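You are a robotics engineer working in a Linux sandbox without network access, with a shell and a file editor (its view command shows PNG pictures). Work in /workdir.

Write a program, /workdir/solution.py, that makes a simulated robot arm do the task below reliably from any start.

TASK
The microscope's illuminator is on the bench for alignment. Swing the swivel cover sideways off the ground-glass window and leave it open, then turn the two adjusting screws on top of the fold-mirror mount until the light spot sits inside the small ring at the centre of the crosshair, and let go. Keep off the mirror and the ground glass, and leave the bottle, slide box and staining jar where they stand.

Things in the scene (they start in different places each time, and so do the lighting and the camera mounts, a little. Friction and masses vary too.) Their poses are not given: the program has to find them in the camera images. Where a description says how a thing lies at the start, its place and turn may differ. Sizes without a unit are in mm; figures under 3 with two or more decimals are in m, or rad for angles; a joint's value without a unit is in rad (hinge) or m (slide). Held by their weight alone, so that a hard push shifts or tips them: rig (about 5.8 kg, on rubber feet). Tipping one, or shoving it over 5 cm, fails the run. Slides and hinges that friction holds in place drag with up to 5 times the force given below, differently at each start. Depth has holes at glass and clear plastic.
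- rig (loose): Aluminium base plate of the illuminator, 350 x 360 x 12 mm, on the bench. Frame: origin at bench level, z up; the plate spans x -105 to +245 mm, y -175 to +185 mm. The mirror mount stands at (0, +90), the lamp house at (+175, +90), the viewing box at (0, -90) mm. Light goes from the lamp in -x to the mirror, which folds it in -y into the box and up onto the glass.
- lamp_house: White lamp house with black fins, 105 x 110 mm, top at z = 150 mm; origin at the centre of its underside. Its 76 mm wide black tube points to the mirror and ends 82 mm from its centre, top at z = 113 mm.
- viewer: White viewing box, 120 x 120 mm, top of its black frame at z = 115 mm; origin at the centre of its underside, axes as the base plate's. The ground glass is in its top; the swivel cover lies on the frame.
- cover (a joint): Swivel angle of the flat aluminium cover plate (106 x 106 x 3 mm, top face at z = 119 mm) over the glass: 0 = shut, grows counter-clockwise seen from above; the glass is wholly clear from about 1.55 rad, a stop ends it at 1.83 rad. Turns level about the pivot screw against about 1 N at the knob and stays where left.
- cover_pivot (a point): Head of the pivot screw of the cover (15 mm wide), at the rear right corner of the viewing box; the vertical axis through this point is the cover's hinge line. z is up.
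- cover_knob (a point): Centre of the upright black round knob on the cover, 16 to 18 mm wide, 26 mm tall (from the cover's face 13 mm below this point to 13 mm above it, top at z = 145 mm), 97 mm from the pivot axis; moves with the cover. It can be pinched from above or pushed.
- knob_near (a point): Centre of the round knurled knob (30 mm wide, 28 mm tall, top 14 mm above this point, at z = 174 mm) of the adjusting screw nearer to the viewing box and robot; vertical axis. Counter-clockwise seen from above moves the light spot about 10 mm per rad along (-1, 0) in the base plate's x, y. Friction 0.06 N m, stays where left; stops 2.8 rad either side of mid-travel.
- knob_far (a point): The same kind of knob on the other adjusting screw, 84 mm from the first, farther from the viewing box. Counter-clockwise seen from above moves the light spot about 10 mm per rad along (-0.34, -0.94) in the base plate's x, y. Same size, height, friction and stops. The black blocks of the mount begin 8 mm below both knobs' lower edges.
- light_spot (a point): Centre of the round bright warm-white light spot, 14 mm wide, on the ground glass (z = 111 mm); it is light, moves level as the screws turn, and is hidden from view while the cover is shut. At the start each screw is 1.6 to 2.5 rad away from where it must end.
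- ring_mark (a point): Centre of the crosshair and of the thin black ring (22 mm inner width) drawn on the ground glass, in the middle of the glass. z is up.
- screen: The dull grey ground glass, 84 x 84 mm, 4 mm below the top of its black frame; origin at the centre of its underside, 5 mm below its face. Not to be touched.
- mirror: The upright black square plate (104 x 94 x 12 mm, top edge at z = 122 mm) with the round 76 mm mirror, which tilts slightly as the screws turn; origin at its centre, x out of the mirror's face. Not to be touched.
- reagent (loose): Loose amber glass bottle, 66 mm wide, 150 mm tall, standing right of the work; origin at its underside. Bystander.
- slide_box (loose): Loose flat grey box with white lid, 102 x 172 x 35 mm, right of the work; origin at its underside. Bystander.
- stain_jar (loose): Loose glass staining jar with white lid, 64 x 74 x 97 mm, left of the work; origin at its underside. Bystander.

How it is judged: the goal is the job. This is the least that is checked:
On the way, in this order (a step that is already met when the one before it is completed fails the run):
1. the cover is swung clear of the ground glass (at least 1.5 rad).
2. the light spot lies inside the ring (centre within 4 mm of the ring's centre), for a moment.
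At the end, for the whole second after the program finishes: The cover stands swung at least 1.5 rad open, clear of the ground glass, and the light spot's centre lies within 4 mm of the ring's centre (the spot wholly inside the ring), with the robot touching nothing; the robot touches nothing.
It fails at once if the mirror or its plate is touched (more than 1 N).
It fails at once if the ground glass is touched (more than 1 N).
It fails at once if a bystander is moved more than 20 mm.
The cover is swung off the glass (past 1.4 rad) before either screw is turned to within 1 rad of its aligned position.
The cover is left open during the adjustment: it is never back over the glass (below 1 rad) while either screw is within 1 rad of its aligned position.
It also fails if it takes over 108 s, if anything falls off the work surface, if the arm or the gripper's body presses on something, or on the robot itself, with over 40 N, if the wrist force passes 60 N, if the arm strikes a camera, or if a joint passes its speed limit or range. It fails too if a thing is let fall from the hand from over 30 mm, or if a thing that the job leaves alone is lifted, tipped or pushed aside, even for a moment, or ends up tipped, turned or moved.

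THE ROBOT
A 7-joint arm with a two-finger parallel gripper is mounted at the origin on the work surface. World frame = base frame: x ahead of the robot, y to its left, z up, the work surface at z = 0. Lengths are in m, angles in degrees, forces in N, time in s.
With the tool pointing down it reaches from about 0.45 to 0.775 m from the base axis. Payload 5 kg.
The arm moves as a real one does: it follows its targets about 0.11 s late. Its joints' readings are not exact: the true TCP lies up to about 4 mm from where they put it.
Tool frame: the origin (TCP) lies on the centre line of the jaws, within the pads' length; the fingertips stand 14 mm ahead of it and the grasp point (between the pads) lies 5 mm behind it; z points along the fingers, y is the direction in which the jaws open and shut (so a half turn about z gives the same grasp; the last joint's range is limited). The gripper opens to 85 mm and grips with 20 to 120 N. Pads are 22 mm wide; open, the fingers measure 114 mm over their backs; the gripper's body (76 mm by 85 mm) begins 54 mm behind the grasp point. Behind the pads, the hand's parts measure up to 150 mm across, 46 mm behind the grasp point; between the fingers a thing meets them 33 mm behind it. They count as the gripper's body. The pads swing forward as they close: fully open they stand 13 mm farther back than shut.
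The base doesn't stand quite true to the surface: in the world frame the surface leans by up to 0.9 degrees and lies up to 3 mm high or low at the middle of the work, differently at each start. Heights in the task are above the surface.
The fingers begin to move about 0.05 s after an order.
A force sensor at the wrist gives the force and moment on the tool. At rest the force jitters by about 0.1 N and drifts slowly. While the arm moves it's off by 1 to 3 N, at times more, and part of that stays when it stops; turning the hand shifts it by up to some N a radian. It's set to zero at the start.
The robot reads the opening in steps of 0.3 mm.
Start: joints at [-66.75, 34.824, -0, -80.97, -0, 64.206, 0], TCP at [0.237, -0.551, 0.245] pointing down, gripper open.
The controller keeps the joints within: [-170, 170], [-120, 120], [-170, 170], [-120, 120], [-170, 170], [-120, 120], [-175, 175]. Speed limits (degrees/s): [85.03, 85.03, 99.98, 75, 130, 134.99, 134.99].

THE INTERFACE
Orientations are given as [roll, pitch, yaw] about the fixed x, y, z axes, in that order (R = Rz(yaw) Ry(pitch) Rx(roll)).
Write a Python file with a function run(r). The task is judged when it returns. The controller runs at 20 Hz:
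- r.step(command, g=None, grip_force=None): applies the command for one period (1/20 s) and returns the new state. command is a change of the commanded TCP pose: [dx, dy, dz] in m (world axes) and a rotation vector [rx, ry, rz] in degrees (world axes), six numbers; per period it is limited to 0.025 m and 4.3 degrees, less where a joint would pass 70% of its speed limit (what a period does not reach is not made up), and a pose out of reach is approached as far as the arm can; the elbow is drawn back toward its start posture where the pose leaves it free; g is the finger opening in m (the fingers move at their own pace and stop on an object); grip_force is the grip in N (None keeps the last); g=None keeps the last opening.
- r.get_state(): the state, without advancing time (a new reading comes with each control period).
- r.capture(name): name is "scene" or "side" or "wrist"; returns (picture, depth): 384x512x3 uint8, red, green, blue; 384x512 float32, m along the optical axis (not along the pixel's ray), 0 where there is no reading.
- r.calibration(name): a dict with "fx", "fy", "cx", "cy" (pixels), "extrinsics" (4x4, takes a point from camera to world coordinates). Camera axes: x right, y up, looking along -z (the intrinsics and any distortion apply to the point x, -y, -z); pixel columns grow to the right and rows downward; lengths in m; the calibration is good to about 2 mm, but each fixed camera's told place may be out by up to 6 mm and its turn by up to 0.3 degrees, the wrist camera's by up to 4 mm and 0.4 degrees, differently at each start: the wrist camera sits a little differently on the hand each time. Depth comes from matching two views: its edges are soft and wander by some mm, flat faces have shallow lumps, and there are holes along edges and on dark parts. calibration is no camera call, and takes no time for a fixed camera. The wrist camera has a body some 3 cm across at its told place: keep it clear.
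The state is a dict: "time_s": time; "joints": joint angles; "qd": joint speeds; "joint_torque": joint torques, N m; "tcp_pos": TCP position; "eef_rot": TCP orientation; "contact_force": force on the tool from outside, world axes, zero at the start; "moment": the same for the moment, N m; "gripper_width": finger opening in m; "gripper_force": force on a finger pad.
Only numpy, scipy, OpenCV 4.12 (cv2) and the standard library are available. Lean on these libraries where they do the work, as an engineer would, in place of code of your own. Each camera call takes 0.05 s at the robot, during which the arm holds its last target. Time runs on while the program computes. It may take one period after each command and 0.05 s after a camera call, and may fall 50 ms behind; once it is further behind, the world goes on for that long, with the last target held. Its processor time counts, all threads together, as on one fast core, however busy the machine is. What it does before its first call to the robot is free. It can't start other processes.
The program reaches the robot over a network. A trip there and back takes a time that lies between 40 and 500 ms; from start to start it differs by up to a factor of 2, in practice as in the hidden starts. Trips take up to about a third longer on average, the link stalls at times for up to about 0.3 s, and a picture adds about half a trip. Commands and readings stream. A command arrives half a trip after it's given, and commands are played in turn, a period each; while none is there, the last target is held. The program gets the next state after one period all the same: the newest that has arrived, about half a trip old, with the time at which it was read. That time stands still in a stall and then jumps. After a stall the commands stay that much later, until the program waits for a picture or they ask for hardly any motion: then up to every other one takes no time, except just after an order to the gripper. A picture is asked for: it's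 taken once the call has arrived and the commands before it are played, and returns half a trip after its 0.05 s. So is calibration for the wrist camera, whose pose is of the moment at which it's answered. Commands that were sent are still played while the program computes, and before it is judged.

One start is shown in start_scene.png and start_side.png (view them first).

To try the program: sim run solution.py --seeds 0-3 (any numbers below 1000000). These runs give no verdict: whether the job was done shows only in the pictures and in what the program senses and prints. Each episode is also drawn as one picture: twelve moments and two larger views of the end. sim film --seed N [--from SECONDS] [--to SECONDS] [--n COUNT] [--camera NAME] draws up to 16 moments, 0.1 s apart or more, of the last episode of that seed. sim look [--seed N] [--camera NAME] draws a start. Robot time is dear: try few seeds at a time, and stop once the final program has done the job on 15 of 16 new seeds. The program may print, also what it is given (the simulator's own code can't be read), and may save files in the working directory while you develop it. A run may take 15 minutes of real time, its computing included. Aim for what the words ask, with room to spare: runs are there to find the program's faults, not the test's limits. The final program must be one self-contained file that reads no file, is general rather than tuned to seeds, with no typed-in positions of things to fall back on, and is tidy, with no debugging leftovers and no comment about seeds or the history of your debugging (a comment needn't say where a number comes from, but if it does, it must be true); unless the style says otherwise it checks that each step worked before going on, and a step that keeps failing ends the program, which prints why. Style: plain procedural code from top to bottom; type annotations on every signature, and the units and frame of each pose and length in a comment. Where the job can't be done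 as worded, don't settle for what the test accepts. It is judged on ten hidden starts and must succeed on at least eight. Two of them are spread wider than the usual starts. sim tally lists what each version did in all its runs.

View /workdir/start_scene.png

View /workdir/start_side.png

```bash
cd /workdir; ls -la; sim --help; sim run --help; sim look --help; sim film --help; nproc; python3 -c "import matplotlib; print(matplotlib.__version__)"
```

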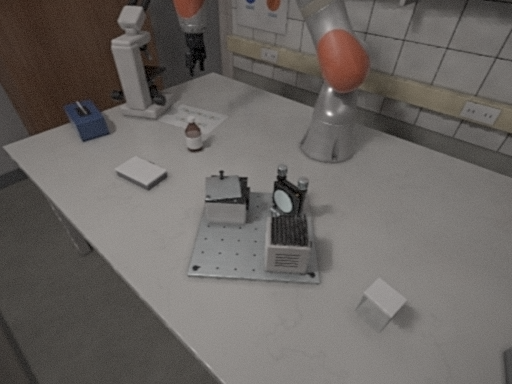

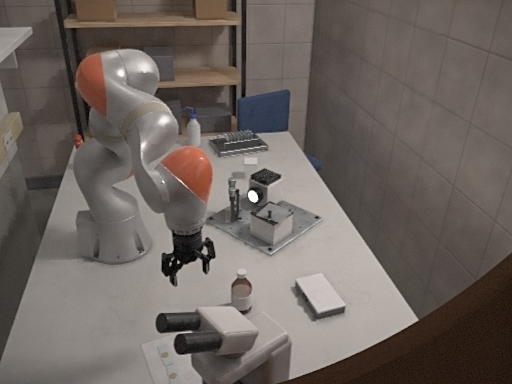

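```text
total 528
drwxr-xr-x  3 agent agent   4096 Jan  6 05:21 .
drwxr-xr-x 23 root  root    4096 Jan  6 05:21 ..
drwxr-xr-x  2 agent agent   4096 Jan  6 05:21 pics
-rw-r--r--  1 agent agent 267791 Jan  1  1970 start_scene.png
-rw-r--r--  1 agent agent 256785 Jan  1  1970 start_side.png
usage: sim [-h] {run,look,film,tally} ...

positional arguments:
  {run,look,film,tally}

options:
  -h, --help            show this help message and exit
usage: sim run [-h] [--seeds SEEDS] [--film] program

positional arguments:
  program

options:
  -h, --help     show this help message and exit
  --seeds SEEDS
  --film
usage: sim look [-h] [--seed SEED] [--camera CAMERA]

options:
  -h, --help       show this help message and exit
  --seed SEED
  --camera CAMERA
usage: sim film [-h] [--seed SEED] [--from START] [--to STOP] [--n N]
                [--camera CAMERA]

options:
  -h, --help       show this help message and exit
  --seed SEED
  --from START
  --to STOP
  --n N
  --camera CAMERA
4
Traceback (most recent call last):
  File "<string>", line 1, in <module>
    import matplotlib; print(matplotlib.__version__)
    ^^^^^^^^^^^^^^^^^
ModuleNotFoundError: No module named 'matplotlib'
```

```bash
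cd /workdir; sim look --seed 1; sim look --seed 2 --camera wrist; sim look --seed 3 --camera scene; ls pics; python3 -c "import numpy, scipy, cv2, sys; print(numpy.__version__, scipy.__version__, cv2.__version__, sys.version)"
```

```text
picture: /workdir/pics/look_1.png
picture: /workdir/pics/look_2.png
picture: /workdir/pics/look_3.png
look_1.png
look_2.png
look_3.png
2.3.5 1.16.1 4.12.0 3.13.15 (main, Aug  5 2026, 12:25:43) [GCC 15.3.0]
```

View /workdir/pics/look_1.png

View /workdir/pics/look_2.png

View /workdir/pics/look_3.png

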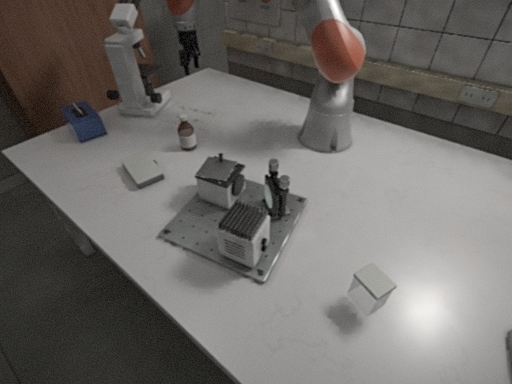

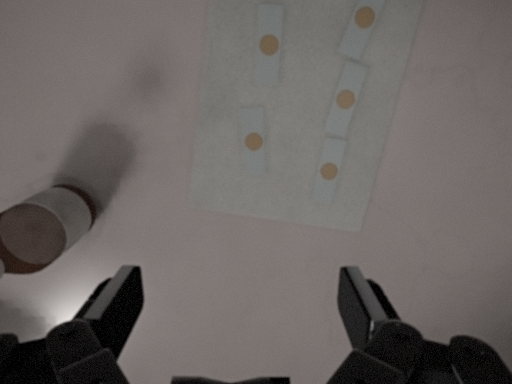

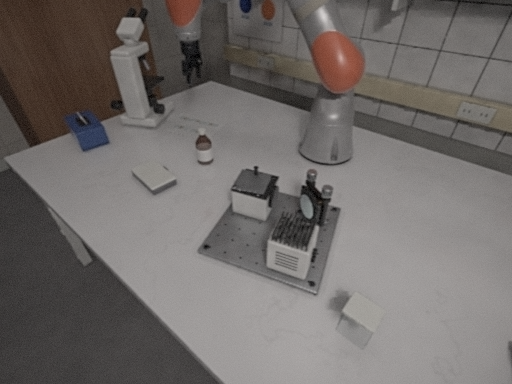

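```bash
cd /workdir; mkdir -p data; cat > probe.py <<'E'
import numpy as np, pickle, time, os
from scipy.spatial.transform import Rotation as Rot
def run(r):
    out={}
    s=r.get_state(); print(s)
    for n in ("scene","side","wrist"):
        c=r.calibration(n); im,d=r.capture(n); out[n]=(im,d,c); print(n,c, r.get_state()['time_s'])
    out['s0']=s
    p=np.array(s['tcp_pos']); R=Rot.from_euler('xyz',s['eef_rot'],degrees=True)
    # arc to above the work
    rad=np.hypot(*p[:2]); a0=np.arctan2(p[1],p[0]); N=50
    cur=p.copy(); prev=0
    for i in range(1,N+1):
        u=i/N; u=u*u*(3-2*u)
        a=a0*(1-u); rr=rad+(0.55-rad)*u; z=p[2]+(0.36-p[2])*min(1,u*4)
        t=np.array([rr*np.cos(a),rr*np.sin(a),z])
        s=r.step(list(t-cur)+[0,0,np.degrees(-a0*(u-prev))]); cur=t; prev=u
    for i in range(15):
        s=r.step([0]*6); print(s['time_s'],s['tcp_pos'],s['contact_force'])
    im,d=r.capture('wrist'); c=r.calibration('wrist'); s=r.get_state(); out['top']=(im,d,c,s); print(c,s)
    k=len(os.listdir('data'))
    pickle.dump(out,open(f'data/p{k}.pkl','wb'))
E
sim run probe.py --seeds 0-2; ls data pics
```

```text
seed 0: ran (6.54 s)
  peaks (forces smoothed over 0.04 s; joint_speed as a share of its limit): {'wrist_N': 5.08, 'joint_speed': 0.37}
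  printed:
    {'time_s': 0.0, 'joints': array([-6.67512953e+01,  3.48234243e+01,  3.29297763e-03, -8.09697223e+01,
            2.69495999e-06,  6.42011819e+01,  3.24757910e-03]), 'qd': array([-0.05414551, -0.01678828, -0.03390895,  0.00436782,  0.02596   ,
            0.05839827,  0.00435379]), 'joint_torque': array([-1.91955445e-01, -5.80960694e+01, -4.92825452e-01,  2.39947132e+01,
           -6.48911828e-01, -1.40496710e-02,  2.88451914e-02]), 'tcp_pos': array([ 0.23687014, -0.55128327,  0.24533528]), 'eef_rot': array([-1.79998117e+02, -5.67144016e-03, -6.67518410e+01]), 'contact_force': array([0., 0., 0.]), 'moment': array([-0.00136607, -0.00088362, -0.00205479]), 'gripper_force': 0.0, 'gripper_width': 0.08552599999999999}
    scene {'fx': 289.3513619985728, 'fy': 289.3513619985728, 'cx': 252.0541506829087, 'cy': 190.4481602243997, 'extrinsics': array([[-0.59832563, -0.52428486,  0.60591405,  1.07506255],
           [ 0.80112235, -0.40509701,  0.44056712,  0.43424749],
           [ 0.0144713 ,  0.74901389,  0.66239624,  0.70035518],
           [ 0.        ,  0.        ,  0.        ,  1.        ]])} 0.25
    side {'fx': 466.8021962671041, 'fy': 466.8021962671041, 'cx': 251.8949946498294, 'cy': 202.2851260971808, 'extrinsics': array([[ 0.97266903,  0.12828679, -0.19353929,  0.18210372],
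           [-0.23170186,  0.48190351, -0.84503447, -1.53287392],
           [-0.01513949,  0.86678227,  0.4984569 ,  1.04807617],
           [ 0.        ,  0.        ,  0.        ,  1.        ]])} 0.625
    wrist {'fx': 340.7477038048507, 'fy': 340.7477038048507, 'cx': 253.20294797007017, 'cy': 195.19942080616883, 'extrinsics': array([[-0.91878037,  0.37539811,  0.12214292,  0.26207241],
           [-0.3947666 , -0.87259131, -0.28765213, -0.62750309],
           [-0.00140322, -0.31250707,  0.9499144 ,  0.37398915],
           [ 0.        ,  0.        ,  0.        ,  1.        ]])} 1.2417
    3.8 [ 0.55136392 -0.02574158  0.35997004] [-2.08762365 -0.3171214   0.43771904]
    3.825 [ 0.55123766 -0.02179618  0.35998739] [-1.57792196 -0.31627063  0.22807115]
    3.8583 [ 0.55104528 -0.01709788  0.35998062] [-2.33505568  0.13379843 -0.11894981]
    3.9083 [ 0.55074634 -0.01110781  0.36000941] [-2.10855521  0.24645955 -0.41967593]
    4.0 [ 0.5502434  -0.00352124  0.36001446] [-3.28611385  0.53245318 -0.11373862]
    4.05 [ 0.55008981 -0.00138975  0.36000185] [-2.64486171 -0.04014342  0.00616929]
    4.0917 [ 5.50031052e-01 -4.95120189e-04  3.60013186e-01] [-2.67300137 -0.47187684  0.01945808]
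    4.125 [ 5.49988954e-01 -1.68796882e-04  3.59990592e-01] [-2.69209555 -0.94889495 -0.06877226]
    4.175 [ 5.49968003e-01 -4.55843045e-05  3.59975253e-01] [-2.67699376 -0.99812025 -0.00661079]
    4.2333 [ 5.49994387e-01 -2.95162749e-05  3.60001907e-01] [-2.59718243 -1.06780229 -0.0524163 ]
    4.2917 [5.49971108e-01 3.67674784e-05 3.59965482e-01] [-2.70360038 -0.98921543 -0.09783685]
    4.3417 [5.49960385e-01 1.48605691e-05 3.59951341e-01] [-2.6226602  -1.05780097 -0.05768924]
    4.4083 [5.49957401e-01 4.39835221e-06 3.59979200e-01] [-2.55880673 -0.97930387 -0.00828071]
    4.4417 [5.49950377e-01 1.50998428e-06 3.59954136e-01] [-2.56576033 -1.05378788 -0.01309692]
    4.4833 [5.49970091e-01 4.39799207e-05 3.59990201e-01] [-2.66012549 -0.9860738  -0.0531487 ]
    {'fx': 340.7477038048507, 'fy': 340.7477038048507, 'cx': 253.20294797007017, 'cy': 195.19942080616883, 'extrinsics': array([[-1.54992186e-06,  9.49915482e-01,  3.12506922e-01,
             6.29982760e-01],
           [-9.99999024e-01,  4.35218165e-04, -1.32787585e-03,
            -6.89657564e-03],
           [-1.39737852e-03, -3.12506619e-01,  9.49914554e-01,
             4.88652956e-01],
           [ 0.00000000e+00,  0.00000000e+00,  0.00000000e+00,
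             1.00000000e+00]])} {'time_s': 5.1583, 'joints': array([ -9.10721542,  23.24990977,  12.69891994, -81.86851669,
            -5.14456318,  75.44657376,   3.89125765]), 'qd': array([-0.01470235, -0.02270624, -0.04130727, -0.012161  , -0.0190517 ,
           -0.00150365, -0.00589532]), 'joint_torque': array([-4.18773825e-01, -4.90342924e+01,  1.77802636e+00,  2.55600539e+01,
           -7.13523682e-01, -1.51338874e-03, -3.92899083e-02]), 'tcp_pos': array([ 5.49988200e-01, -9.51796829e-06,  3.59990107e-01]), 'eef_rot': array([ 1.79999126e+02, -1.63181794e-03, -5.33078224e-03]), 'contact_force': array([-2.74147066, -1.0660489 , -0.07588052]), 'moment': array([-0.03878617,  0.08223247,  0.02042733]), 'gripper_force': 0.0, 'gripper_width': 0.08552599999999999}
seed 1: ran (5.71 s)
  peaks (forces smoothed over 0.04 s; joint_speed as a share of its limit): {'wrist_N': 3.54, 'joint_speed': 0.37}
  printed:
    {'time_s': 0.0, 'joints': array([-6.67492249e+01,  3.48253312e+01,  3.93041520e-04, -8.09717969e+01,
            5.78008292e-04,  6.42067005e+01, -8.80527322e-04]), 'qd': array([-0.04124819,  0.00499028,  0.04411781,  0.05203344,  0.02935381,
            0.03092232,  0.01648029]), 'joint_torque': array([ 6.76188961e-01, -5.81885192e+01, -6.88262909e-02,  2.39780549e+01,
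           -5.82593518e-01,  8.14923720e-03,  2.82927985e-02]), 'tcp_pos': array([ 0.23684756, -0.5512408 ,  0.24530227]), 'eef_rot': array([-1.79999255e+02,  3.82859294e-03, -6.67482732e+01]), 'contact_force': array([0., 0., 0.]), 'moment': array([ 0.00202768, -0.00463924,  0.00137257]), 'gripper_force': 0.0, 'gripper_width': 0.08552599999999999}
    scene {'fx': 289.3513619985728, 'fy': 289.3513619985728, 'cx': 252.0541506829087, 'cy': 190.4481602243997, 'extrinsics': array([[-0.63254862, -0.52141477,  0.57272059,  1.06762113],
           [ 0.77447335, -0.41763914,  0.47515112,  0.4613988 ],
           [-0.00856028,  0.74411302,  0.66799891,  0.68813062],
           [ 0.        ,  0.        ,  0.        ,  1.        ]])} 0.1667
    side {'fx': 466.8021962671041, 'fy': 466.8021962671041, 'cx': 251.8949946498294, 'cy': 202.2851260971808, 'extrinsics': array([[ 0.97759084,  0.12126515, -0.17207824,  0.21143751],
           [-0.20967206,  0.4878468 , -0.84737425, -1.52576609],
           [-0.01880915,  0.8644653 ,  0.50234048,  1.05970368],
           [ 0.        ,  0.        ,  0.        ,  1.        ]])} 0.3583
    wrist {'fx': 340.7477038048507, 'fy': 340.7477038048507, 'cx': 253.20294797007017, 'cy': 195.19942080616883, 'extrinsics': array([[-0.9187803 ,  0.37539823,  0.12214307,  0.26207224],
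           [-0.39476676, -0.87259119, -0.28765225, -0.62750298],
           [-0.00140318, -0.31250724,  0.94991434,  0.37398722],
           [ 0.        ,  0.        ,  0.        ,  1.        ]])} 0.7167
    3.2583 [ 0.55092128 -0.01401653  0.3600102 ] [ 1.17214668  3.07051329 -0.51482133]
    3.3167 [ 0.55057131 -0.00789358  0.36006106] [ 0.41082635  2.95399846 -0.42793152]
    3.3667 [ 0.55028197 -0.00407857  0.3600146 ] [ 0.1265734   2.81094558 -0.42439566]
    3.4167 [ 0.5501258  -0.00165056  0.36006506] [1.0771472  2.98794529 0.46659217]
    3.4667 [ 5.50058332e-01 -5.26412458e-04  3.60071356e-01] [0.63422594 2.47473324 0.14234127]
    3.5083 [ 5.50020930e-01 -1.84570089e-04  3.60030438e-01] [0.47802426 2.15016935 0.00660211]
    3.575 [ 5.50000801e-01 -2.79887632e-05  3.60009364e-01] [ 0.82962729  1.8559192  -0.05305331]
    3.6 [ 5.50014496e-01 -8.29357463e-05  3.60055926e-01] [ 0.77991143  1.93022863 -0.18289792]
    3.6667 [ 5.50013607e-01 -1.54241314e-05  3.60035615e-01] [ 0.72849457  1.96118102 -0.06876929]
    3.7167 [5.49999172e-01 4.61608517e-06 3.60035161e-01] [ 0.71743491  1.83819395 -0.02169452]
    3.7667 [ 5.50003965e-01 -4.77141752e-05  3.60042943e-01] [ 0.7204535   1.9172797  -0.12675434]
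    3.8083 [ 5.50008737e-01 -1.20215789e-05  3.60012972e-01] [ 0.6885507   1.9171447  -0.09319352]
    3.8667 [ 5.50007315e-01 -6.16440131e-05  3.60025911e-01] [ 0.75644277  1.95707367 -0.10192484]
    3.9083 [ 5.50017020e-01 -1.98974751e-05  3.60032297e-01] [0.7340798  1.89851934 0.0621877 ]
    3.975 [5.50004748e-01 4.08706977e-06 3.60058711e-01] [ 0.75423405  1.92113855 -0.04334666]
    {'fx': 340.7477038048507, 'fy': 340.7477038048507, 'cx': 253.20294797007017, 'cy': 195.19942080616883, 'extrinsics': array([[ 4.78772908e-05,  9.49916989e-01,  3.12502339e-01,
             6.30004875e-01],
           [-9.99999011e-01,  4.84633490e-04, -1.31994001e-03,
            -6.91022412e-03],
           [-1.40528254e-03, -3.12501967e-01,  9.49916073e-01,
             4.88687269e-01],
           [ 0.00000000e+00,  0.00000000e+00,  0.00000000e+00,
             1.00000000e+00]])} {'time_s': 4.3583, 'joints': array([ -9.11269294,  23.25015076,  12.7080395 , -81.85927747,
            -5.14575641,  75.45424911,   3.88605522]), 'qd': array([ 0.07864422, -0.01150832, -0.11928032, -0.0104616 ,  0.04988027,
            0.02662451, -0.07320657]), 'joint_torque': array([-1.32754882e-01, -4.84643732e+01,  2.00966970e+00,  2.57261134e+01,
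           -6.87898128e-01,  1.56583571e-02,  5.59797025e-02]), 'tcp_pos': array([5.50012738e-01, 7.39639769e-06, 3.60055477e-01]), 'eef_rot': array([-1.79998538e+02, -3.57934472e-03,  2.27069268e-03]), 'contact_force': array([ 0.80709411,  2.00910902, -0.01062269]), 'moment': array([ 0.01830455, -0.00555009,  0.03617414]), 'gripper_force': 0.0, 'gripper_width': 0.08552599999999999}
seed 2: ran (6.27 s)
  peaks (forces smoothed over 0.04 s; joint_speed as a share of its limit): {'wrist_N': 3.36, 'joint_speed': 0.37}
  printed:
    {'time_s': 0.0, 'joints': array([-6.67464118e+01,  3.48254068e+01,  1.73132142e-03, -8.09699119e+01,
           -1.68110802e-03,  6.42083832e+01,  5.16301334e-04]), 'qd': array([ 0.03896203,  0.01073023,  0.02349511, -0.06624768,  0.02042572,
           -0.03871013,  0.0142263 ]), 'joint_torque': array([-3.96332696e-01, -5.80669099e+01, -6.20806275e-01,  2.40034364e+01,
           -6.48847396e-01, -1.36745574e-02, -5.00023037e-03]), 'tcp_pos': array([ 0.23687989, -0.55123407,  0.24531333]), 'eef_rot': array([ 1.79999475e+02,  3.70189900e-03, -6.67447753e+01]), 'contact_force': array([0., 0., 0.]), 'moment': array([ 0.00051066,  0.00266417, -0.00145101]), 'gripper_force': 0.0, 'gripper_width': 0.08552599999999999}
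    scene {'fx': 289.3513619985728, 'fy': 289.3513619985728, 'cx': 252.0541506829087, 'cy': 190.4481602243997, 'extrinsics': array([[-0.64033511, -0.49987254,  0.58317955,  1.04557133],
           [ 0.76778212, -0.43824827,  0.46738534,  0.45912237],
           [ 0.02194433,  0.74703808,  0.66441896,  0.69414095],
           [ 0.        ,  0.        ,  0.        ,  1.        ]])} 0.2583
    side {'fx': 466.8021962671041, 'fy': 466.8021962671041, 'cx': 251.8949946498294, 'cy': 202.2851260971808, 'extrinsics': array([[ 0.97703717,  0.08281612, -0.19631572,  0.18052185],
           [-0.21179014,  0.47827272, -0.85229112, -1.5266878 ],
           [ 0.02330901,  0.87429783,  0.48482986,  1.04451212],
           [ 0.        ,  0.        ,  0.        ,  1.        ]])} 0.525
    wrist {'fx': 340.7477038048507, 'fy': 340.7477038048507, 'cx': 253.20294797007017, 'cy': 195.19942080616883, 'extrinsics': array([[-0.91878029,  0.37539826,  0.12214301,  0.26207146],
           [-0.39476677, -0.8725912 , -0.28765221, -0.62750559],
           [-0.00140322, -0.31250719,  0.94991436,  0.37398573],
           [ 0.        ,  0.        ,  0.        ,  1.        ]])} 0.9917
    3.55 [ 0.55092597 -0.01506872  0.36001651] [0.46783555 1.74513971 0.03368814]
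    3.6 [ 0.55060708 -0.00943863  0.35998124] [-0.25780518  1.53883096  0.37949164]
    3.65 [ 0.55035377 -0.00519101  0.3600017 ] [-0.03347477  1.07535709 -0.00483625]
    3.6833 [ 0.55017958 -0.00313258  0.35999097] [-0.40808286  1.09620345  0.384779  ]
    3.7333 [ 0.55006317 -0.00122106  0.36001333] [-0.30817773  1.27071778 -0.03349476]
    3.7833 [ 5.50016675e-01 -3.82876188e-04  3.60035403e-01] [-0.42768937  1.23679705  0.15981485]
    3.825 [ 5.49989706e-01 -1.57243332e-04  3.60029557e-01] [-0.13304446  0.79372766  0.16597771]
    3.9 [ 5.49951560e-01 -2.70954266e-05  3.60021039e-01] [-0.150245    0.62473293  0.08475941]
    3.95 [ 5.49966774e-01 -4.81934239e-05  3.59992345e-01] [-0.11032096  0.64836272  0.1678943 ]
    4.0 [ 5.49963328e-01 -1.93707116e-06  3.60025537e-01] [-0.12101553  0.65629671  0.16921132]
    4.05 [ 5.49963375e-01 -1.00656162e-05  3.59976328e-01] [-0.11352612  0.54444721  0.13611261]
    4.1 [ 5.49954755e-01 -1.15971901e-06  3.60020870e-01] [-0.11665346  0.52001563  0.04558436]
    4.1417 [ 5.49965257e-01 -7.22189250e-05  3.59999485e-01] [-0.17827424  0.57837107  0.12152261]
    4.1917 [ 5.49984828e-01 -3.00243555e-05  3.60032529e-01] [-0.1375018   0.63544717  0.14013429]
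    4.2417 [5.49949125e-01 2.10675365e-06 3.59999128e-01] [-0.15046773  0.5564854   0.04762061]
    {'fx': 340.7477038048507, 'fy': 340.7477038048507, 'cx': 253.20294797007017, 'cy': 195.19942080616883, 'extrinsics': array([[-3.55969177e-05,  9.49916317e-01,  3.12504383e-01,
             6.29974965e-01],
           [-9.99999059e-01,  3.94774164e-04, -1.31389934e-03,
            -6.95139112e-03],
           [-1.37146308e-03, -3.12504136e-01,  9.49915409e-01,
             4.88672303e-01],
           [ 0.00000000e+00,  0.00000000e+00,  0.00000000e+00,
             1.00000000e+00]])} {'time_s': 4.8917, 'joints': array([ -9.11084385,  23.25047239,  12.69993052, -81.87286885,
            -5.14150477,  75.45104962,   3.88542835]), 'qd': array([-0.02787685, -0.01982857, -0.03059393, -0.01243081,  0.02879998,
            0.01085671, -0.01402612]), 'joint_torque': array([-5.06686408e-01, -4.91223910e+01,  1.67430110e+00,  2.55518202e+01,
           -6.96233654e-01,  4.42411633e-02,  4.87714639e-03]), 'tcp_pos': array([ 5.49935609e-01, -2.10046873e-05,  3.59956093e-01]), 'eef_rot': array([-1.79997937e+02,  7.85813415e-03, -2.59207669e-03]), 'contact_force': array([-0.07091482,  0.49382824,  0.08644954]), 'moment': array([-0.00821878, -0.00295278,  0.00319538]), 'gripper_force': 0.0, 'gripper_width': 0.08552599999999999}
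seed 0 drawn, picture: /workdir/pics/film_3_0.png
seed 1 drawn, picture: /workdir/pics/film_3_1.png
seed 2 drawn, picture: /workdir/pics/film_3_2.png
3 run
data:
p0.pkl
p1.pkl
p2.pkl

pics:
film_3_0.png
film_3_1.png
film_3_2.png
look_1.png
look_2.png
look_3.png
```

```bash
cd /workdir; cat > v.py <<'E'
import pickle,numpy as np,cv2
def cloud(d,c):
    v,u=np.mgrid[:384,:512]
    P=np.stack([(u-c['cx'])/c['fx']*d,-(v-c['cy'])/c['fy']*d,-d],-1)
    E=np.array(c['extrinsics']); return P@E[:3,:3].T+E[:3,3]
def hm(d,c,top=.2):
    P=cloud(d,c); h=cv2.applyColorMap(np.clip((P[...,2]+.01)/top*255,0,255).astype(np.uint8),cv2.COLORMAP_TURBO); h[d==0]=0; return h
if __name__=='__main__':
  rows=[]
  for k in range(3):
    o=pickle.load(open(f'data/p{k}.pkl','rb'))
    im,d,c,s=o['top']
    rows.append(np.hstack([im[...,::-1],hm(d,c),hm(*o['scene'][1:]),hm(*o['side'][1:])]))
  cv2.imwrite('pics/a.png',np.vstack(rows))
E
python3 v.py
```

View /workdir/pics/a.png

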